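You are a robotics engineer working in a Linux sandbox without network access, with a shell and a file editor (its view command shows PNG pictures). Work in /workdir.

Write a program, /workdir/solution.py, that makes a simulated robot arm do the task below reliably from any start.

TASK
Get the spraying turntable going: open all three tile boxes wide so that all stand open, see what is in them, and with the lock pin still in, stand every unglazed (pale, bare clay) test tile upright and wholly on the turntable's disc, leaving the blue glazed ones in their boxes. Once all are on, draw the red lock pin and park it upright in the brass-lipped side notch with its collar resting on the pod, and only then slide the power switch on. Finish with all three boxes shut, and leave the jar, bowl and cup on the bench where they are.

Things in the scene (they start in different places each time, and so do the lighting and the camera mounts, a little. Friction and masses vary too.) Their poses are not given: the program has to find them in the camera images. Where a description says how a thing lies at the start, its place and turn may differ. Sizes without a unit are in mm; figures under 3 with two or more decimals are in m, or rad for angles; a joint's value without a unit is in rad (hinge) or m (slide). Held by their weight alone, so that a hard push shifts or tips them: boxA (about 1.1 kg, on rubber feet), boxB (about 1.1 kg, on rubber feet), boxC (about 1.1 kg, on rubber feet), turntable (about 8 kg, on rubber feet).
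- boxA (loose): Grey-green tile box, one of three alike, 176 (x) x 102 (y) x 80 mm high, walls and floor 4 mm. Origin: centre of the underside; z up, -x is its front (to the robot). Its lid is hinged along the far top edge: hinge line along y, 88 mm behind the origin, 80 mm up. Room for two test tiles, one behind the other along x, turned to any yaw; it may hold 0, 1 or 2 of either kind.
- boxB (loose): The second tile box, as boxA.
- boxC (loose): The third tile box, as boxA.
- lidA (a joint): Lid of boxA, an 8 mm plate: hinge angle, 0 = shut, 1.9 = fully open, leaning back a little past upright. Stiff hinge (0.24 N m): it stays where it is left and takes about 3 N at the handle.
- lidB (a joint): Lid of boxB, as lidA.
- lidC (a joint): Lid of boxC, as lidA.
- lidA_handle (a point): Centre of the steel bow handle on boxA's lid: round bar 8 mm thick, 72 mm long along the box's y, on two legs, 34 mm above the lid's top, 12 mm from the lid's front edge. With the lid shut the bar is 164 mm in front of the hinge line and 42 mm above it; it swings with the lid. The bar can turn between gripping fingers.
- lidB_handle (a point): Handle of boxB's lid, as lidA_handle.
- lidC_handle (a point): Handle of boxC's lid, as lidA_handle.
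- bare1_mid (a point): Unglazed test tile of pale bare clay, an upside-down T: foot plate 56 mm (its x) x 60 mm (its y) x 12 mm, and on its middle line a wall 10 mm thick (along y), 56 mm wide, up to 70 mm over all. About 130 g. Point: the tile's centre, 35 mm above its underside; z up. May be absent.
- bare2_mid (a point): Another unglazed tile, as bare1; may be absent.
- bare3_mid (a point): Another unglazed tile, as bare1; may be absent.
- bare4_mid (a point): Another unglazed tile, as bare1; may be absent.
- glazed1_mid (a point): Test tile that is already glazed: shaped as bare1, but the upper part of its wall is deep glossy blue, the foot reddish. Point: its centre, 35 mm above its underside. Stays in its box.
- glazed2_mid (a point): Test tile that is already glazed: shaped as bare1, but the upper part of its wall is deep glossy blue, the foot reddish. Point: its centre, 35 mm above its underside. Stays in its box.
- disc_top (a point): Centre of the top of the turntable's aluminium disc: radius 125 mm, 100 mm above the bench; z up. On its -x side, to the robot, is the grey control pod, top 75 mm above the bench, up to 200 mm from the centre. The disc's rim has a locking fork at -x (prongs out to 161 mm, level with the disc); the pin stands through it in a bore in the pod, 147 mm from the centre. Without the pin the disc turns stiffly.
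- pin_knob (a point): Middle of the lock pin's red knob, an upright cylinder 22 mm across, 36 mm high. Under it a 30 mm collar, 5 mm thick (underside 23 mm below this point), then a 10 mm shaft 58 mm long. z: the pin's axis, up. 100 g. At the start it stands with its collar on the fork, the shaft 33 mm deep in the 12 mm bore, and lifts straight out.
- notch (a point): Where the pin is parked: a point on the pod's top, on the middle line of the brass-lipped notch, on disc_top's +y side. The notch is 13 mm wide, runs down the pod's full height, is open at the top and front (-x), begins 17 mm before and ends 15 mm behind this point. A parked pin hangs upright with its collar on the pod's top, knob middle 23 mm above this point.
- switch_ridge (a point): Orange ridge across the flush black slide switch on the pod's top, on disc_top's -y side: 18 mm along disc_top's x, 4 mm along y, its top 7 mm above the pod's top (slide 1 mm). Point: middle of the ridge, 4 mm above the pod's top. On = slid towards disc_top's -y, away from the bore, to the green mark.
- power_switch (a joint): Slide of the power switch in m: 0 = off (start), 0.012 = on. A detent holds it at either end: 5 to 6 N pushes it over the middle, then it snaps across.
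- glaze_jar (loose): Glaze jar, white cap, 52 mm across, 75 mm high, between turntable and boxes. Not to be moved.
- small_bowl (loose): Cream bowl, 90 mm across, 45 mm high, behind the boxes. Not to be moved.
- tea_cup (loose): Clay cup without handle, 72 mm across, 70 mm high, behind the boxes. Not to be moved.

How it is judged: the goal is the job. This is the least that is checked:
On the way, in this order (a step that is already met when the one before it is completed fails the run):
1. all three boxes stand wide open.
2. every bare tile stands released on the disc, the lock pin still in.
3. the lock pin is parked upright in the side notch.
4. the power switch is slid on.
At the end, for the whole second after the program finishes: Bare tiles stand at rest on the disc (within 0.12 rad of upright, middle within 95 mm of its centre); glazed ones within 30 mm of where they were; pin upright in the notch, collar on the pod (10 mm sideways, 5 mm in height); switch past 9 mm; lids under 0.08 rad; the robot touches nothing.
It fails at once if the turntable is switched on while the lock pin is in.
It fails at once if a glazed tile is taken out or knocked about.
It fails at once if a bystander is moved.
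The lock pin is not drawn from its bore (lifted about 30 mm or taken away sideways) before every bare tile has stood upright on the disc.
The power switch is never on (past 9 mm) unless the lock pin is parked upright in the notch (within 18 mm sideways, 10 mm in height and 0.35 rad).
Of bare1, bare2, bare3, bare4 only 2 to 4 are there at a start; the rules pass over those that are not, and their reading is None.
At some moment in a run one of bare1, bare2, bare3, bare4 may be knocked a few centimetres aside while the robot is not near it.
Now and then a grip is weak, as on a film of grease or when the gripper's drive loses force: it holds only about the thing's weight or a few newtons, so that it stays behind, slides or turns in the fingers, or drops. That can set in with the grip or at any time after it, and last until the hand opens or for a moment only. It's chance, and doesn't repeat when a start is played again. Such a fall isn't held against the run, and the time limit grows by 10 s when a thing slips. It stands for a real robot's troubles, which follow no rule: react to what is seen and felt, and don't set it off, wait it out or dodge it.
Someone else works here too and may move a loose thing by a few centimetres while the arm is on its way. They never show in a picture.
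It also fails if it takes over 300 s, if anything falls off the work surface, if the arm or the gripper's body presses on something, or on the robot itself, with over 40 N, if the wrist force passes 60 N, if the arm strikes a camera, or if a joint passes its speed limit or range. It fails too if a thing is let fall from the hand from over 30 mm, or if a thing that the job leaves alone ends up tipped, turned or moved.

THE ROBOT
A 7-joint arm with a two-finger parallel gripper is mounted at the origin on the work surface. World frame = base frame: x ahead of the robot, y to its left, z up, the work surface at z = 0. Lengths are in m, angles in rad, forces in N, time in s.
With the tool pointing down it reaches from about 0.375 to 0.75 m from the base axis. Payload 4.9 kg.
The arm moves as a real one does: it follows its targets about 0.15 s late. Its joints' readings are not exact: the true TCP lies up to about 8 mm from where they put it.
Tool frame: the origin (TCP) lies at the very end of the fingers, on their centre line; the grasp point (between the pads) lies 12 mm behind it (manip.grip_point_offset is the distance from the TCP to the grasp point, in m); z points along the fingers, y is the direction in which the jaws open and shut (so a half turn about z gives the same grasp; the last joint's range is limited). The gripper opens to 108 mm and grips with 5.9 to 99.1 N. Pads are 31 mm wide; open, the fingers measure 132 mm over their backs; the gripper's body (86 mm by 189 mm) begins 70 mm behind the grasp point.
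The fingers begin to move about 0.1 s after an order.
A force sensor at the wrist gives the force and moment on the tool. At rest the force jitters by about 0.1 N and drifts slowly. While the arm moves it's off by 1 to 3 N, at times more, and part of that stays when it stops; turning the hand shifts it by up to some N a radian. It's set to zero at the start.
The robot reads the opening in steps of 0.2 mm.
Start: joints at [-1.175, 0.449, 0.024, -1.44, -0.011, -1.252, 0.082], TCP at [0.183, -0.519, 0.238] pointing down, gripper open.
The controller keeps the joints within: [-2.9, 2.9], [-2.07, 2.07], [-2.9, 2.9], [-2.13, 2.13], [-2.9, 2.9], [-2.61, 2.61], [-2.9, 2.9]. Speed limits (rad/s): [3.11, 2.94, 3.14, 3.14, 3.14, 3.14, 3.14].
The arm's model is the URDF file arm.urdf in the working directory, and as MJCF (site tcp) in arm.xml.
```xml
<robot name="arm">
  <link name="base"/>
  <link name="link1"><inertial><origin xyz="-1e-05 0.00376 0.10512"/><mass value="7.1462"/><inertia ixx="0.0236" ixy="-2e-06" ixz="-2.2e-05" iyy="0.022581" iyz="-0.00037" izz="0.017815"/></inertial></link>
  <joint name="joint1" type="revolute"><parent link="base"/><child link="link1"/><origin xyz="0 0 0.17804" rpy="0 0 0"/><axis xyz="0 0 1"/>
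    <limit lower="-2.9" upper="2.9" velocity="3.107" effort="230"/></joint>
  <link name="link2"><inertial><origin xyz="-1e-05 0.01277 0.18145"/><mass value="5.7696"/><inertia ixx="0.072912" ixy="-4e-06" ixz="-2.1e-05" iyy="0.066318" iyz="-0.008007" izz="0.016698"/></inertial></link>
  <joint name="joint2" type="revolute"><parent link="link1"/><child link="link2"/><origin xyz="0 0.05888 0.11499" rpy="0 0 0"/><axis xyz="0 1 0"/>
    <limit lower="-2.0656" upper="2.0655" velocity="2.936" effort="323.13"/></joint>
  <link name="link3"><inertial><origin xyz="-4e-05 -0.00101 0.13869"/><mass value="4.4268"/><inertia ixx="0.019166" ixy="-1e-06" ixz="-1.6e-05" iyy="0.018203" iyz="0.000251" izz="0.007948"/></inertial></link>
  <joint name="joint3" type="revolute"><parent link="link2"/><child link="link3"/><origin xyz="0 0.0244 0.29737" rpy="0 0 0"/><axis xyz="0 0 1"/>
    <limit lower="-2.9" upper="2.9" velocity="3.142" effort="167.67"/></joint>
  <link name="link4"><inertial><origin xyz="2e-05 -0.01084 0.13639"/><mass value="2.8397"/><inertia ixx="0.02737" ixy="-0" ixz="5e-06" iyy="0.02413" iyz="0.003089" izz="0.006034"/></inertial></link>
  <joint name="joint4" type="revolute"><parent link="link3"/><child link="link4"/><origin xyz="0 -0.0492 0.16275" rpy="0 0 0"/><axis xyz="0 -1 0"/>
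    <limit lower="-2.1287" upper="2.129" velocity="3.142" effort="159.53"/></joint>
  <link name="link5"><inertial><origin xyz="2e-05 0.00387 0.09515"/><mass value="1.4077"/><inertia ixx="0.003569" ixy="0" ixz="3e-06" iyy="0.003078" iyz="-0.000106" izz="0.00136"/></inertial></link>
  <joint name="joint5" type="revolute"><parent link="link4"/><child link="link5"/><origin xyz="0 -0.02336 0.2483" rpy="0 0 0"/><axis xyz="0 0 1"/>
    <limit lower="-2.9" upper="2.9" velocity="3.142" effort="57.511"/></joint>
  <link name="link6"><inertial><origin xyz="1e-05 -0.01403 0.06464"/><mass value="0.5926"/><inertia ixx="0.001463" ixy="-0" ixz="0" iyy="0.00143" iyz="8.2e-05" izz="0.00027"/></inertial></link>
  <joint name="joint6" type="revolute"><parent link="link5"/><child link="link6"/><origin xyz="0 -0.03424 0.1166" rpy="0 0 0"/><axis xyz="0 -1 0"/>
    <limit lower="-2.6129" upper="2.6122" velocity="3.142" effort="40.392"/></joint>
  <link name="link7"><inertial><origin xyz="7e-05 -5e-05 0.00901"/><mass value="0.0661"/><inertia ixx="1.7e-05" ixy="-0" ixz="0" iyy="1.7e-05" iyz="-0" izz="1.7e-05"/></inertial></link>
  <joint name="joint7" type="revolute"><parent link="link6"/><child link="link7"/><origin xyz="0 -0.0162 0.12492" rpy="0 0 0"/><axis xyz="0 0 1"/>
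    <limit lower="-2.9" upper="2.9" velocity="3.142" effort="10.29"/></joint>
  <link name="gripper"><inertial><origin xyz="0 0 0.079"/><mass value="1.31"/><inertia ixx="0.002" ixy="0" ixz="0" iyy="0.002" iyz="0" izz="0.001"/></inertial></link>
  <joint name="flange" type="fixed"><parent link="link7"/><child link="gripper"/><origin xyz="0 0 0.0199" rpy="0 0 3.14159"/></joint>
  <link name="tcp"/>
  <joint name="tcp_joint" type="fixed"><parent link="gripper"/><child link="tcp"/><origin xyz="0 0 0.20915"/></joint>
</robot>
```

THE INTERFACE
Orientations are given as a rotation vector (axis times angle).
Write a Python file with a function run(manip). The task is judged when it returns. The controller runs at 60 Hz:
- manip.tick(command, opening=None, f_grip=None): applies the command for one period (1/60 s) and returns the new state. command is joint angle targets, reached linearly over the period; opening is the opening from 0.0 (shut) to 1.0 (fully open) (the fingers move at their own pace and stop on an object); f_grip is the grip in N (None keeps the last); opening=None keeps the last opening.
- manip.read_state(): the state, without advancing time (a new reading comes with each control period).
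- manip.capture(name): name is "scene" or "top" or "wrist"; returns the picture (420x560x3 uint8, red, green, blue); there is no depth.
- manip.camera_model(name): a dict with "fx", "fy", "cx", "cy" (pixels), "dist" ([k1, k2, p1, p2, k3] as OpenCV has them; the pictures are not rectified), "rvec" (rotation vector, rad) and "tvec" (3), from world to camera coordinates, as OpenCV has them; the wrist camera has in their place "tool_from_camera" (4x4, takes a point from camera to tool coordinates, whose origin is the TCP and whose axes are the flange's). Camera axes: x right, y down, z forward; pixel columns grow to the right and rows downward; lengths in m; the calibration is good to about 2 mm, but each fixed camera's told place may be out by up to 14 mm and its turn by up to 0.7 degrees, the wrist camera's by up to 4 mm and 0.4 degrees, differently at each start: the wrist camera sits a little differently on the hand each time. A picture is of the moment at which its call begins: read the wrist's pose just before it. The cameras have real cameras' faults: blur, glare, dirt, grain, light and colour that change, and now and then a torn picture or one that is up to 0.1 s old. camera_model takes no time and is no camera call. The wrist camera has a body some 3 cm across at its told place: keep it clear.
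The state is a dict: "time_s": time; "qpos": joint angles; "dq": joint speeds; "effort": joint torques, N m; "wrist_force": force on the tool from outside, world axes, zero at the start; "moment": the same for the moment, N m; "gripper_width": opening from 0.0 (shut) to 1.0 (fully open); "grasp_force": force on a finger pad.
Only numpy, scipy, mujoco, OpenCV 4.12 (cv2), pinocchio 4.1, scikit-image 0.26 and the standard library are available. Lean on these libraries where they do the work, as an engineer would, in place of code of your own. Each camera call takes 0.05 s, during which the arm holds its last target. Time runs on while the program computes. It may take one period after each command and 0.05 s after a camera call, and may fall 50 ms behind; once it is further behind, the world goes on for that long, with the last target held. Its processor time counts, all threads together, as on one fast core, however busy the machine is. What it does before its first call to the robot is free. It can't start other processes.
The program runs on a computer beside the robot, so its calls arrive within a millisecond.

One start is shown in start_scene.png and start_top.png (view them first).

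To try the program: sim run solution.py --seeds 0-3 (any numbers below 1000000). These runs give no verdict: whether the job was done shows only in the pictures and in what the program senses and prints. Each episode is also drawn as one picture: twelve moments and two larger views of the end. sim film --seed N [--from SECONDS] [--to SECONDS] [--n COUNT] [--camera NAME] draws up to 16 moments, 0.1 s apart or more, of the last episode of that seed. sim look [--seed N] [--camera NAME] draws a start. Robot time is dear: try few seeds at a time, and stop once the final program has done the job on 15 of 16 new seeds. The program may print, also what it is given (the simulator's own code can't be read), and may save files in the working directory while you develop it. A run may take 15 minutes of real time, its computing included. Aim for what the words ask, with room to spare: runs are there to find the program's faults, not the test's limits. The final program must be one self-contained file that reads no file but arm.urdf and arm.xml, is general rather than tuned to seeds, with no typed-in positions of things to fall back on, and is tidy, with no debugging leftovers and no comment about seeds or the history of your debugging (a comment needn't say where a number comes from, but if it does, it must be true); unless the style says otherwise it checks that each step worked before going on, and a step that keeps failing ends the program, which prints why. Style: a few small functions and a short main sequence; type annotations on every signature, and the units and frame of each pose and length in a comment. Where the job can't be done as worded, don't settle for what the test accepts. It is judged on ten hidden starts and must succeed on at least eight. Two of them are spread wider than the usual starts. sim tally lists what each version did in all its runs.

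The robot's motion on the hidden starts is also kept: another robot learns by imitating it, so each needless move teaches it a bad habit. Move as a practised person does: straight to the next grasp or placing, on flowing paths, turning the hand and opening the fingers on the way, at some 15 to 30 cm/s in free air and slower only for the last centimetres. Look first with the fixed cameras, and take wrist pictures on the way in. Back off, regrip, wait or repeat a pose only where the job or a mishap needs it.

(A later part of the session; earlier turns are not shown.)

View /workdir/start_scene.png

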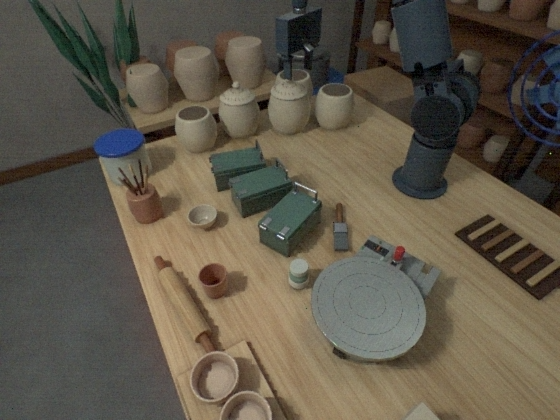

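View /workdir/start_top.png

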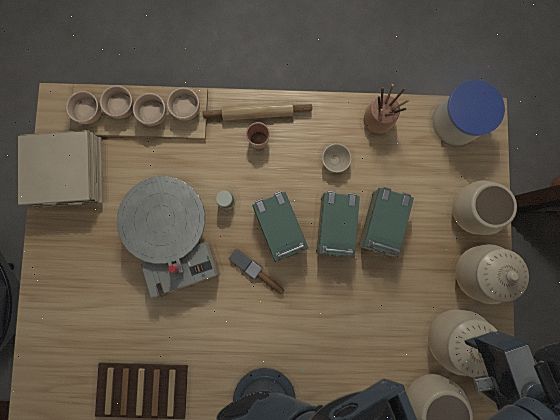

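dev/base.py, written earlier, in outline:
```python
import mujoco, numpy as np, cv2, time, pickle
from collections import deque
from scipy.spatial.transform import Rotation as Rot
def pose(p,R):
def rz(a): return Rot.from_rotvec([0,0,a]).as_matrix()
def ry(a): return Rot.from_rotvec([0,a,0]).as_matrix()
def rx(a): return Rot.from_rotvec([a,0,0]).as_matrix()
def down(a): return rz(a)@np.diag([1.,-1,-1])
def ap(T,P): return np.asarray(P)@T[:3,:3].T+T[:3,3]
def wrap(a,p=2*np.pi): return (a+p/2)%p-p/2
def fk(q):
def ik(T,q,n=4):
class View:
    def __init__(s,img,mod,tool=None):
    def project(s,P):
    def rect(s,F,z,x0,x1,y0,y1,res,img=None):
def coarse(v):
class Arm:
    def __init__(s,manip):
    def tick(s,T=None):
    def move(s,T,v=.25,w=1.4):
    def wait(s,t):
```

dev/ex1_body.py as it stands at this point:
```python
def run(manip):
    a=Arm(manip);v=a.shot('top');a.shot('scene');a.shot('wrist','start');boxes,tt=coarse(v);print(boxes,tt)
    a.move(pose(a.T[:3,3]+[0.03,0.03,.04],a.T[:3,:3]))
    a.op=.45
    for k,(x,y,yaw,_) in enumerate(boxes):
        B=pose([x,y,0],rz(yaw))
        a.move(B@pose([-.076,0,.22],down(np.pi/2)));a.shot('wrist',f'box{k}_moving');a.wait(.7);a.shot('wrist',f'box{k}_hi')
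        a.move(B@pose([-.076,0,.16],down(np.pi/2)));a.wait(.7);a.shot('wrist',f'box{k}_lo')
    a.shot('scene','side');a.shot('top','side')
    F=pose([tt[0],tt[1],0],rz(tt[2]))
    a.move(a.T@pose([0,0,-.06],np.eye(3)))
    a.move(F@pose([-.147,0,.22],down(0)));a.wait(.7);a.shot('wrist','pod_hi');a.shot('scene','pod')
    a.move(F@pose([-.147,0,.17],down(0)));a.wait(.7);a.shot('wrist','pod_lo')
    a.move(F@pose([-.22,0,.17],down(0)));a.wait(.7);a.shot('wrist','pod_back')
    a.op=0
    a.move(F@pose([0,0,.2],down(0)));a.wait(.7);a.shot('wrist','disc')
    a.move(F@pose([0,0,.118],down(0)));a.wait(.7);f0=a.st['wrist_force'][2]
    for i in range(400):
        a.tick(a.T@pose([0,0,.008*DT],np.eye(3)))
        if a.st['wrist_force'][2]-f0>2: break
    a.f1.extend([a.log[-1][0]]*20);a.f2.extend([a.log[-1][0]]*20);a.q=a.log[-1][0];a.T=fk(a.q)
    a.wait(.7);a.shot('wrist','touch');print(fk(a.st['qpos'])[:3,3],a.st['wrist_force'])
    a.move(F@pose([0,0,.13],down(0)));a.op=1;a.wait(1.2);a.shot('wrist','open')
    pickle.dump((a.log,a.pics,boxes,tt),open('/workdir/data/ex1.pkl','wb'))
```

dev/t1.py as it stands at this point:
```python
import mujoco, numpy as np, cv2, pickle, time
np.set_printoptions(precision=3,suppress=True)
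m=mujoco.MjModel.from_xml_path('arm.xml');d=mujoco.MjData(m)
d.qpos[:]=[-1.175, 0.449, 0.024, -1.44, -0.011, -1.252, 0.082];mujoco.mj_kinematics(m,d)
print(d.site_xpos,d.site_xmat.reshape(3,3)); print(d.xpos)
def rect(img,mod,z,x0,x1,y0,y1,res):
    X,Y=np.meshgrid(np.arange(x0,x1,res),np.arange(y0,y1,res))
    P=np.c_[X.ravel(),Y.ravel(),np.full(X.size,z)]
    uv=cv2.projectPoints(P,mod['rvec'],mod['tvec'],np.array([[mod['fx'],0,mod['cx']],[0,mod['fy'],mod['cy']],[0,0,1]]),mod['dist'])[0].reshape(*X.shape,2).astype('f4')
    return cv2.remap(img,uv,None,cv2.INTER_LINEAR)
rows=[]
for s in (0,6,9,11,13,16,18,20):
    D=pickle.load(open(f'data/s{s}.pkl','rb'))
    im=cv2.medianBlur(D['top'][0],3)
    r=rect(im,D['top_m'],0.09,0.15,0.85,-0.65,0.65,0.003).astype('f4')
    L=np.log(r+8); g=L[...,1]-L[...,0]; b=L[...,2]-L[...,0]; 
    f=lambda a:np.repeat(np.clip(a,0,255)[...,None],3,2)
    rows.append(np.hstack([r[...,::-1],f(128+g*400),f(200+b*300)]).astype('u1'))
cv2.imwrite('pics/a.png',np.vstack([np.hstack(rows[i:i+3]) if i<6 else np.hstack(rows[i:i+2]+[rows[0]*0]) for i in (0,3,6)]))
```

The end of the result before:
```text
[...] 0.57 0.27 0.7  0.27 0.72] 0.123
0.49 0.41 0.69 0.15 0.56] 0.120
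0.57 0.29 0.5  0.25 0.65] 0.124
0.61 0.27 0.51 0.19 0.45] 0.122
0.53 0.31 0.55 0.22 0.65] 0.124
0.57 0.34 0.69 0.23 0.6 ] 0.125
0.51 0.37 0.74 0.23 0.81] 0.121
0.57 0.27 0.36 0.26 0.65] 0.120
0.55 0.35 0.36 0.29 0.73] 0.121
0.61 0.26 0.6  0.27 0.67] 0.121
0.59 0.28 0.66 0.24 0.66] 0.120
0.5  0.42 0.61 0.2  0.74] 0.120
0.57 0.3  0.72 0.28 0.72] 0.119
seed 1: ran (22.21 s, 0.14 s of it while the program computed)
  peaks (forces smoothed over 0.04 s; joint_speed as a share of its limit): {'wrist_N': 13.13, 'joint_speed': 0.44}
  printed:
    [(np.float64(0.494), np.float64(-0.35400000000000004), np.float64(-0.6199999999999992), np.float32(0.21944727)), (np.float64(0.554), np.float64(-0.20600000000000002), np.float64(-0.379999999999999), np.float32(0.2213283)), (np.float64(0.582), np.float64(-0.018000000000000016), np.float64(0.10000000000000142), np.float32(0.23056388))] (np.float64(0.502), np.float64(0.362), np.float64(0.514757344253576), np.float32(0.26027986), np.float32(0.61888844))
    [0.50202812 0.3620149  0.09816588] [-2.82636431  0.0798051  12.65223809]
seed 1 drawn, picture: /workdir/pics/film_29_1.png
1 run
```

```bash
cd /workdir; cat > dev/t3.py <<'E'
import sys;sys.path.insert(0,'dev')
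from base import *
log,pics,boxes,tt=pickle.load(open('data/ex1.pkl','rb'))
W=[p for p in pics if p['name']=='wrist']
ims=[cv2.putText(p['img'][...,::-1].copy(),p['tag'],(5,400),0,.7,(0,255,255),2) for p in W]
while len(ims)%4: ims.append(ims[0]*0)
cv2.imwrite('pics/a.png',np.vstack([np.hstack(ims[i:i+4]) for i in range(0,len(ims),4)]))
t=np.array([l[1]['time_s'] for l in log]);c=np.array([l[0] for l in log]);q=np.array([l[1]['qpos'] for l in log]);F=np.array([l[1]['wrist_force'] for l in log])
from scipy.optimize import least_squares
tt_=np.arange(t[0],t[-1],DT/4)
for j in range(7):
    ci=np.interp(tt_,t,c[:,j])
    def sim(p):
        from scipy.signal import lfilter
        x=np.interp(tt_-p[0],tt_,ci)-ci[0];a=np.exp(-DT/4/abs(p[1]));return np.interp(t,tt_,lfilter([1-a],[1,-a],x)+ci[0])-q[:,j]+p[2]
    r=least_squares(sim,[.05,.1,0]);print(j,r.x.round(4),np.std(r.fun).round(5))
P=np.array([fk(x)[:3,3] for x in q]);C=np.array([fk(x)[:3,3] for x in c])
i=np.argmax(F[:,2])
for k in range(i-45,i+10,2): print(t[k].round(2),(C[k]*1e3).round(2),(P[k]*1e3).round(2),F[k].round(2))
w=np.array([l[1]['gripper_width'] for l in log]);print(w[::3][:40].round(3), w.min())
print(np.abs(F[:i-60]).max(0),F[:i-60:40].round(1))
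E
python3 dev/t3.py; python3 -c "import matplotlib"
```

View /workdir/pics/a.png

View /workdir/pics/film_29_1.png

```text
0 [0.0904 0.0534 0.    ] 0.0007
1 [ 0.1085  0.036  -0.0006] 0.00109
2 [ 0.05  0.1  -0.  ] 8e-05
3 [0.0732 0.0731 0.0001] 0.00073
4 [ 1.384e-01  2.615e-01 -2.000e-04] 0.00039
5 [ 0.0615  0.0861 -0.0002] 0.0007
6 [0.056  0.0901 0.0001] 0.00034
18.86 [502.   362.    97.07] [502.02 362.01  98.19] [-2.12  0.32  9.69]
18.89 [502.   362.    97.07] [502.02 362.01  98.19] [-2.34  0.26 10.6 ]
18.92 [502.   362.    97.07] [502.02 362.01  98.18] [-2.47  0.22 11.51]
18.96 [502.   362.    97.07] [502.02 362.02  98.17] [-2.53  0.06 11.9 ]
18.99 [502.   362.    97.07] [502.03 362.01  98.17] [-2.66  0.13 12.15]
19.02 [502.   362.    97.07] [502.03 362.01  98.17] [-2.85  0.03 12.46]
19.06 [502.   362.    97.07] [502.03 362.02  98.17] [-2.82  0.07 12.44]
19.09 [502.   362.    97.07] [502.03 362.01  98.16] [-2.84 -0.03 12.56]
19.12 [502.   362.    97.07] [502.03 362.02  98.17] [-3.   -0.07 12.5 ]
19.16 [502.   362.    97.07] [502.03 362.02  98.17] [-2.87 -0.   12.65]
19.19 [502.   362.    97.07] [502.03 362.02  98.16] [-2.82  0.03 12.65]
19.23 [502.   362.    97.07] [502.02 362.02  98.16] [-2.88 -0.05 12.62]
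19.26 [502.   362.    97.07] [502.03 362.02  98.16] [-2.92 -0.12 12.64]
19.29 [502.   362.    97.07] [502.03 362.02  98.16] [-2.84  0.02 12.63]
19.32 [502.   362.    97.07] [502.03 362.02  98.16] [-2.9  -0.03 12.66]
19.36 [502.   362.    97.07] [502.03 362.01  98.17] [-2.930e+00  1.000e-02  1.266e+01]
19.39 [502.   362.    97.07] [502.02 362.02  98.16] [-2.85 -0.02 12.63]
19.42 [502.   362.    97.07] [502.02 362.01  98.16] [-2.850e+00 -1.000e-02  1.272e+01]
19.46 [502.   362.    97.07] [502.03 362.01  98.16] [-2.80e+00 -1.00e-02  1.27e+01]
19.54 [502.  362.   97.1] [502.03 362.02  98.17] [-2.91 -0.14 12.74]
19.58 [502.   362.    97.43] [502.03 362.02  98.17] [-2.82  0.02 12.69]
19.61 [502.01 362.01  98.35] [502.03 362.01  98.16] [-2.91 -0.03 12.73]
19.64 [502.03 362.02 100.15] [502.03 362.02  98.16] [-2.88 -0.16 12.75]
19.68 [502.06 362.05 103.04] [502.03 362.    98.17] [-2.51  0.32 12.52]
19.71 [502.1  362.07 106.82] [501.99 361.99  98.25] [-0.22  1.22  4.74]
19.74 [502.12 362.09 111.18] [501.85 361.84  98.67] [ 0.4   0.71 -0.86]
19.77 [502.12 362.09 115.82] [501.42 361.45  99.78] [ 0.58  0.09 -1.5 ]
19.81 [502.1  362.07 120.2 ] [501.09 361.11 101.89] [ 0.55  0.11 -1.42]
[0.999 0.999 0.999 0.999 0.999 0.999 0.999 0.985 0.942 0.886 0.827 0.766
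 0.705 0.644 0.583 0.522 0.475 0.459 0.452 0.452 0.45  0.45  0.45  0.45
 0.45  0.45  0.45  0.45  0.45  0.45  0.45  0.45  0.45  0.45  0.45  0.45
 0.45  0.45  0.45  0.45 ] 0.004520089285714285
[2.44064853 3.25655326 2.40009419] [[ 0.   0.1 -0.1]
 [ 0.9  0.   0.2]
 [-0.8  2.3 -0.5]
 [ 0.1  1.3  0.4]
 [-0.2  1.   0.7]
 [ 0.1  1.3 -0.1]
 [-0.3  1.2  0.2]
 [-0.2  1.1  0.1]
 [-0.6  1.3 -1.8]
 [-0.8 -0.1 -1.2]
 [-0.8  1.5  0.7]
 [-1.   1.3  1.1]
 [-0.6  1.   0.1]
 [-0.6  0.3  0.5]
 [-0.1  2.   1.4]
 [-0.7  2.6  0.4]
 [-0.   0.5  1.1]
 [ 0.3  0.8  0.2]
 [-0.2  0.3  0.5]
 [-0.5  0.2 -0.6]
 [ 0.6  1.1  1. ]
 [-0.2  0.6  0. ]
 [ 0.1  1.2 -0.7]
 [-0.   1.   0.1]
 [ 0.   1.   0.1]
 [ 0.   1.2  0.1]
 [ 0.   1.   0.4]]
Traceback (most recent call last):
  File "<string>", line 1, in <module>
    import matplotlib
ModuleNotFoundError: No module named 'matplotlib'
```

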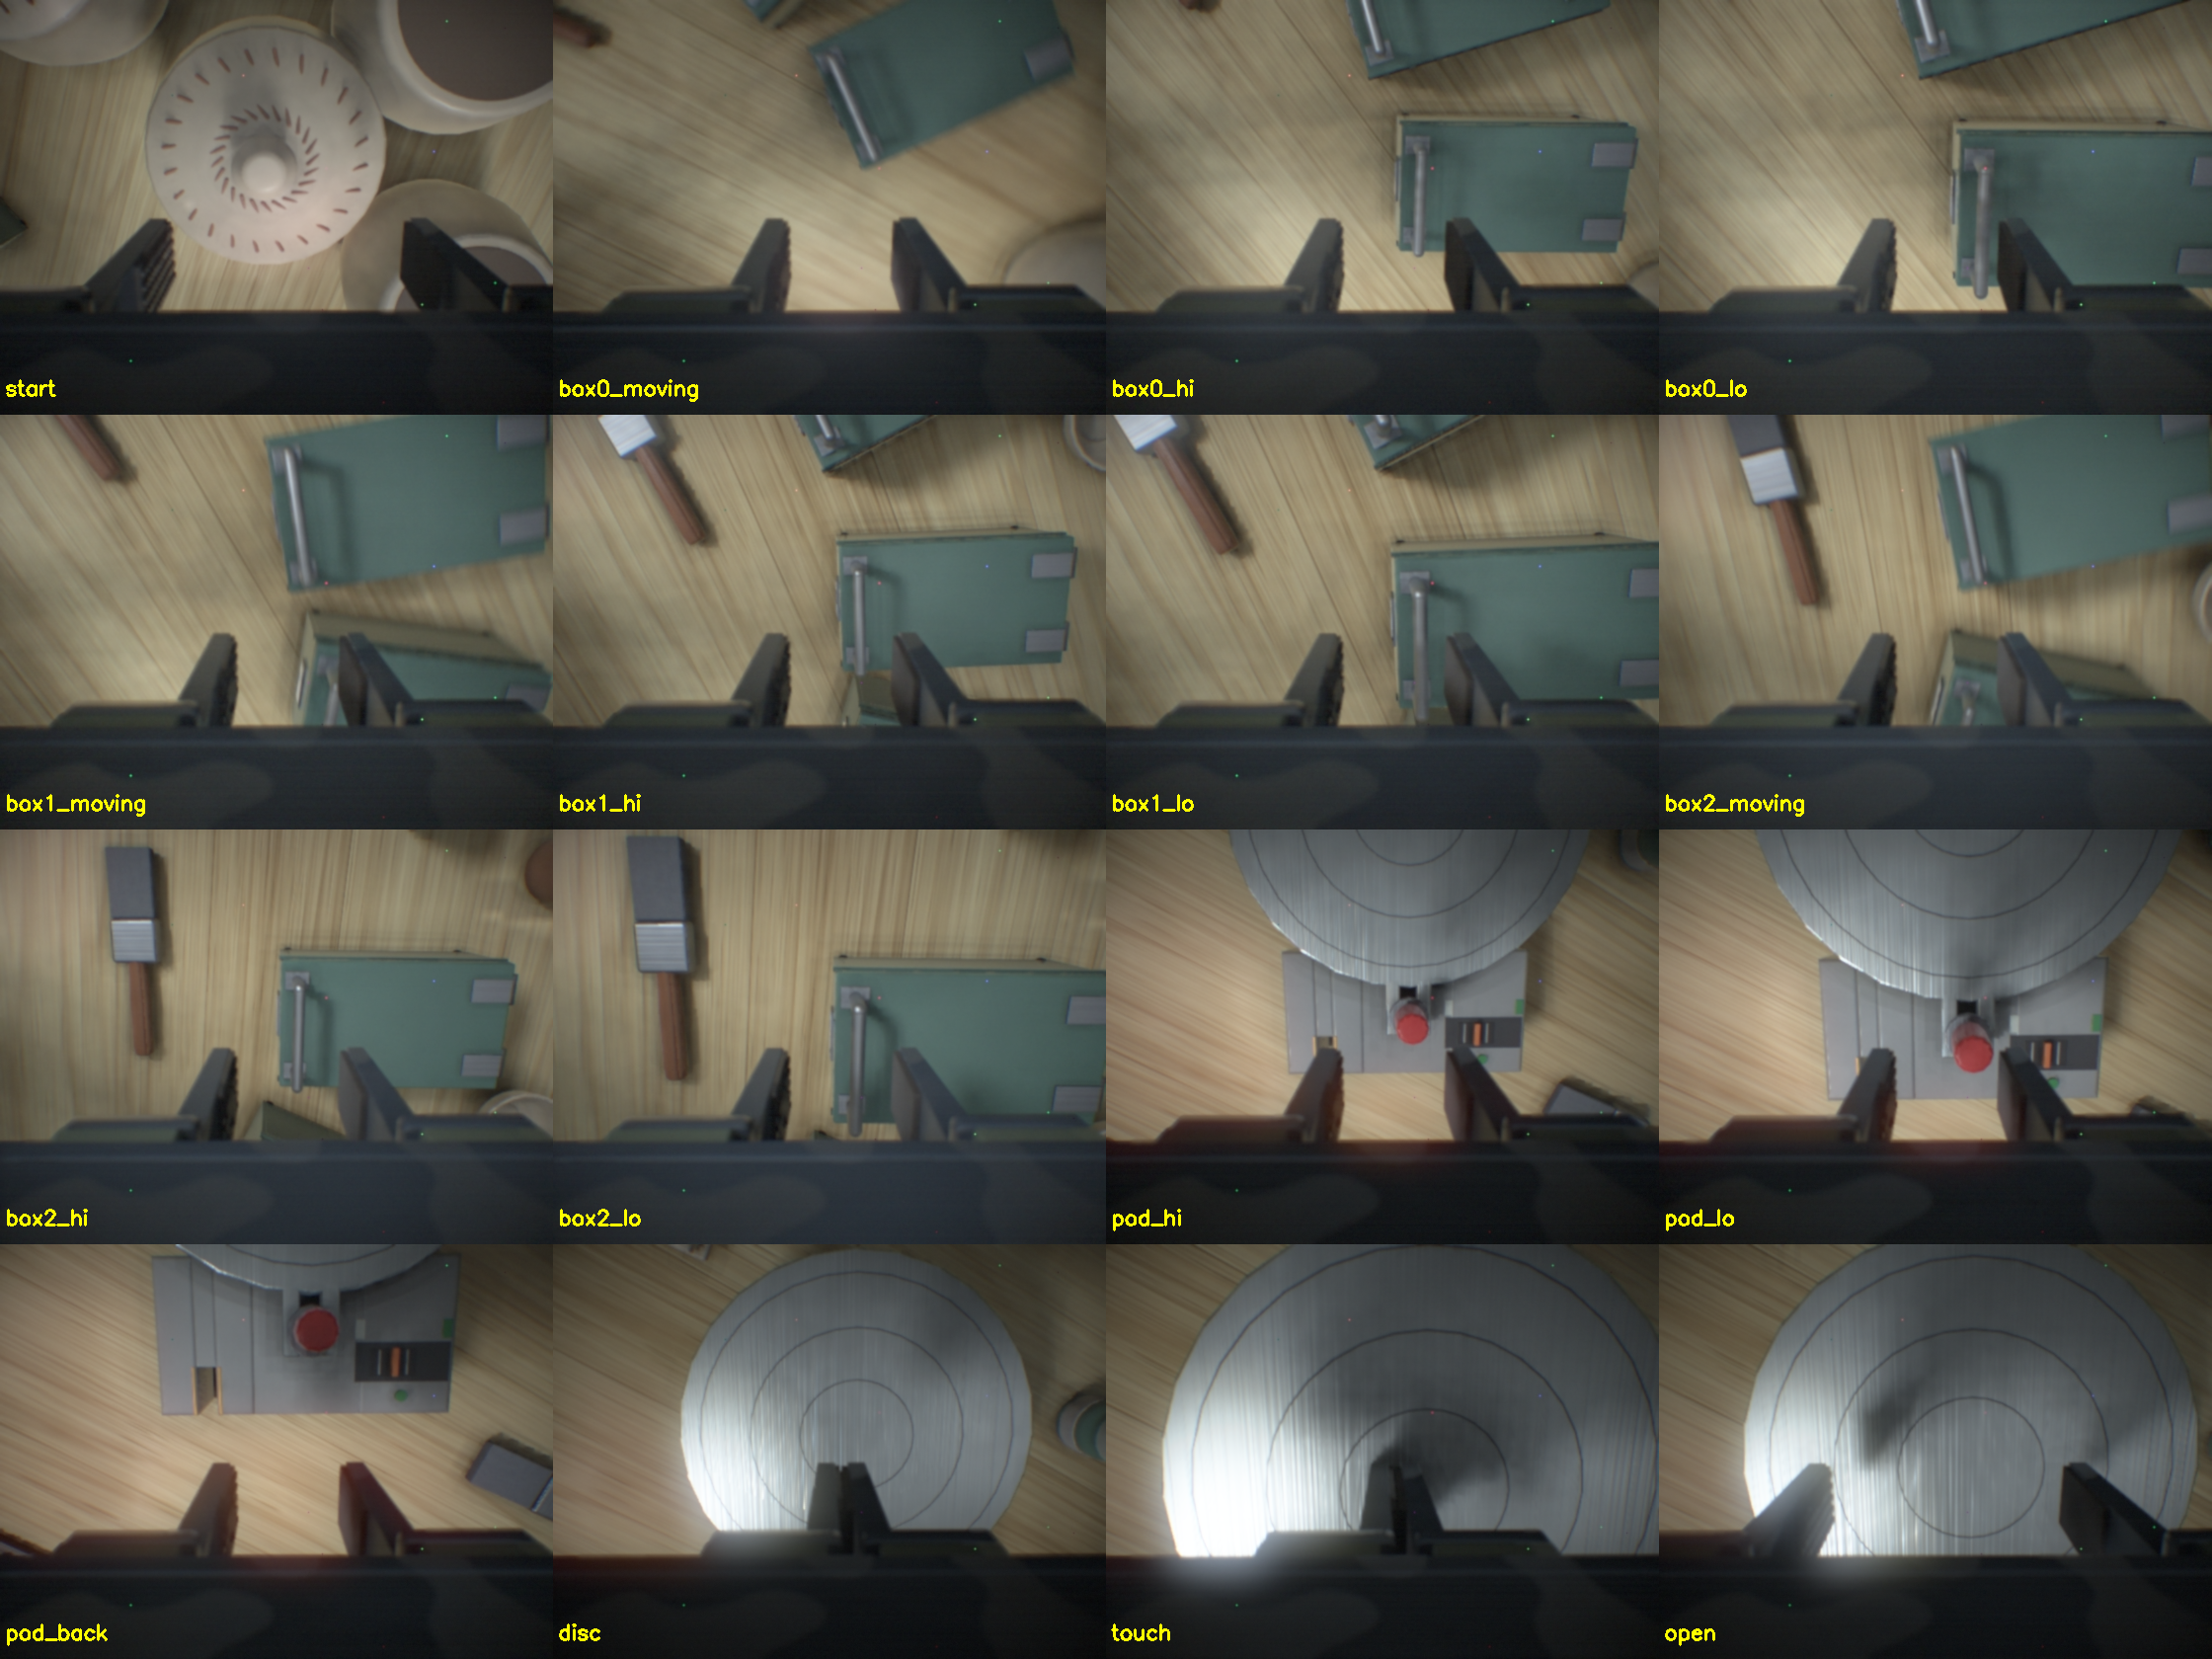

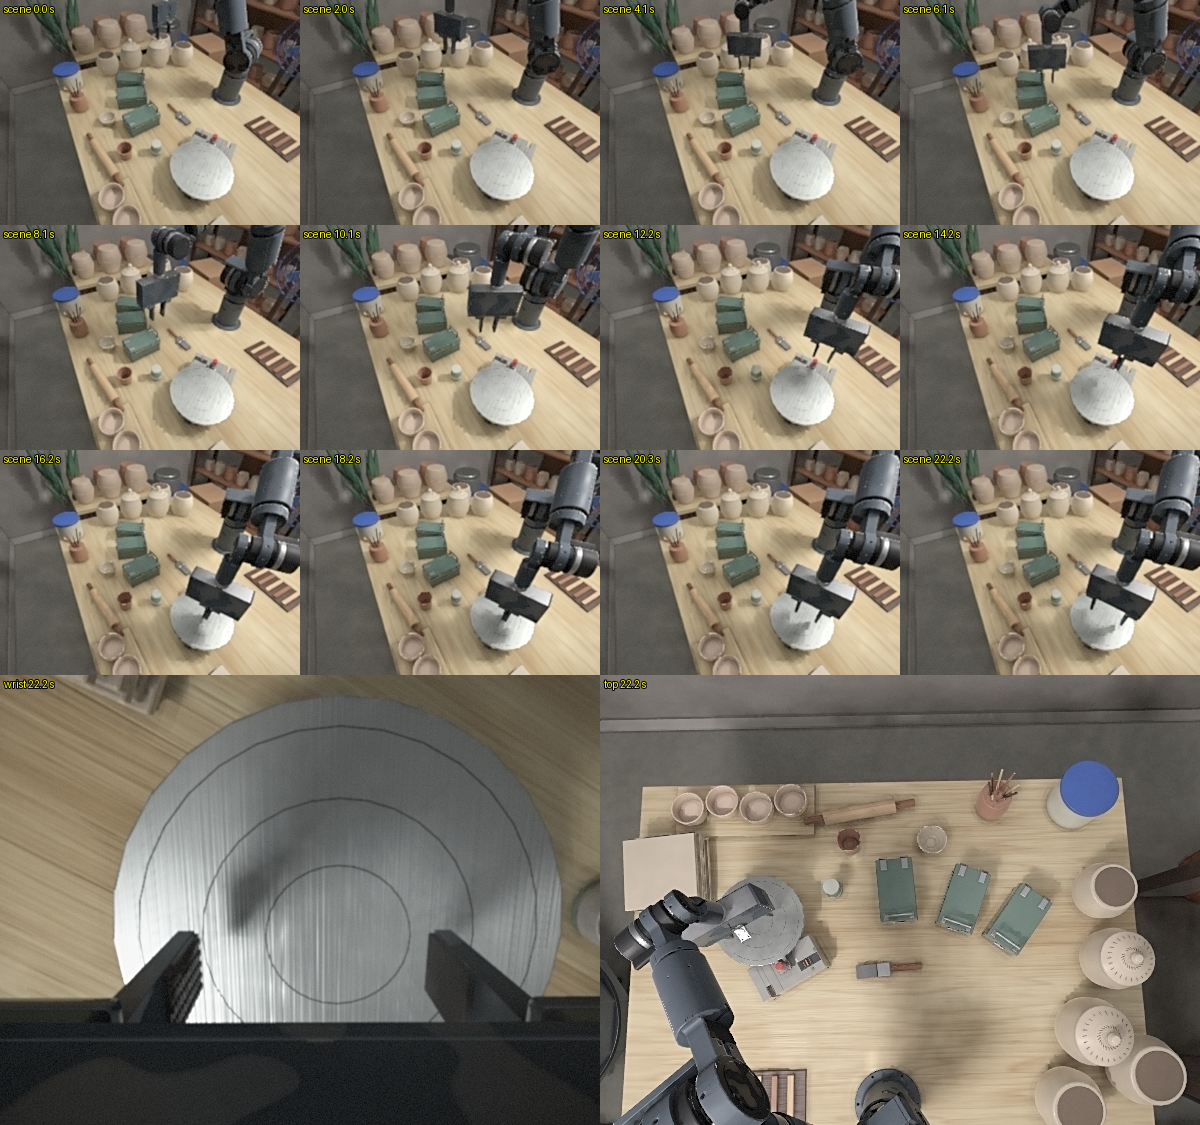

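```bash
cd /workdir; cat > dev/t4.py <<'E'
import sys;sys.path.insert(0,'dev')
from base import *
log,pics,boxes,tt=pickle.load(open('data/ex1.pkl','rb'))
P={p['tag']+p['name'][0]:p for p in pics}
V=lambda k:View(P[k]['img'],P[k]['mod'],P[k]['tool'])
def grid(v,F,z,x0,x1,y0,y1,res=0.0002,gam=.7,step=.01):
    im=v.rect(F,z,x0,x1,y0,y1,res)[...,::-1];im=((im/255.)**gam*255).astype('u1').copy()
    for x in np.arange(np.ceil(x0/step)*step,x1,step):
        c=int(round((x-x0)/res));cv2.putText(im,'%d'%round(x*1e3),(c-12,12),0,.38,(0,255,255));
        for y in np.arange(np.ceil(y0/step)*step,y1,step):
            r=int(round((y-y0)/res));cv2.circle(im,(c,r),1,(0,255,255),-1);cv2.putText(im,'%d'%round(y*1e3),(0,r+4),0,.38,(0,255,255))
    return im
if __name__=='__main__':
    F=pose([tt[0],tt[1],0],rz(tt[2]))
    cv2.imwrite('pics/a.png',np.hstack([grid(V('pod_backw'),F,.075,-.23,-.08,-.11,.11),grid(V('pod_hiw'),F,.075,-.23,-.08,-.11,.11)]))
    cv2.imwrite('pics/b.png',np.vstack([cv2.resize(((P[k]['img'][190:340,40:540,::-1]/255.)**.55*255).astype('u1'),None,fx=3.4,fy=3.4,interpolation=cv2.INTER_CUBIC) for k in ('openw','box2_hiw','discw')]))
    B=pose([*boxes[2][:2],0],rz(boxes[2][2]))
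    cv2.imwrite('pics/c.png',np.vstack([grid(V('box2_hiw'),B,.088,-.12,.12,-.07,.07),cv2.resize(P['sides']['img'][20:220,150:490,::-1],(1200,706),interpolation=cv2.INTER_CUBIC)]))
E
python3 dev/t4.py
```

View /workdir/pics/a.png

View /workdir/pics/b.png

View /workdir/pics/c.png

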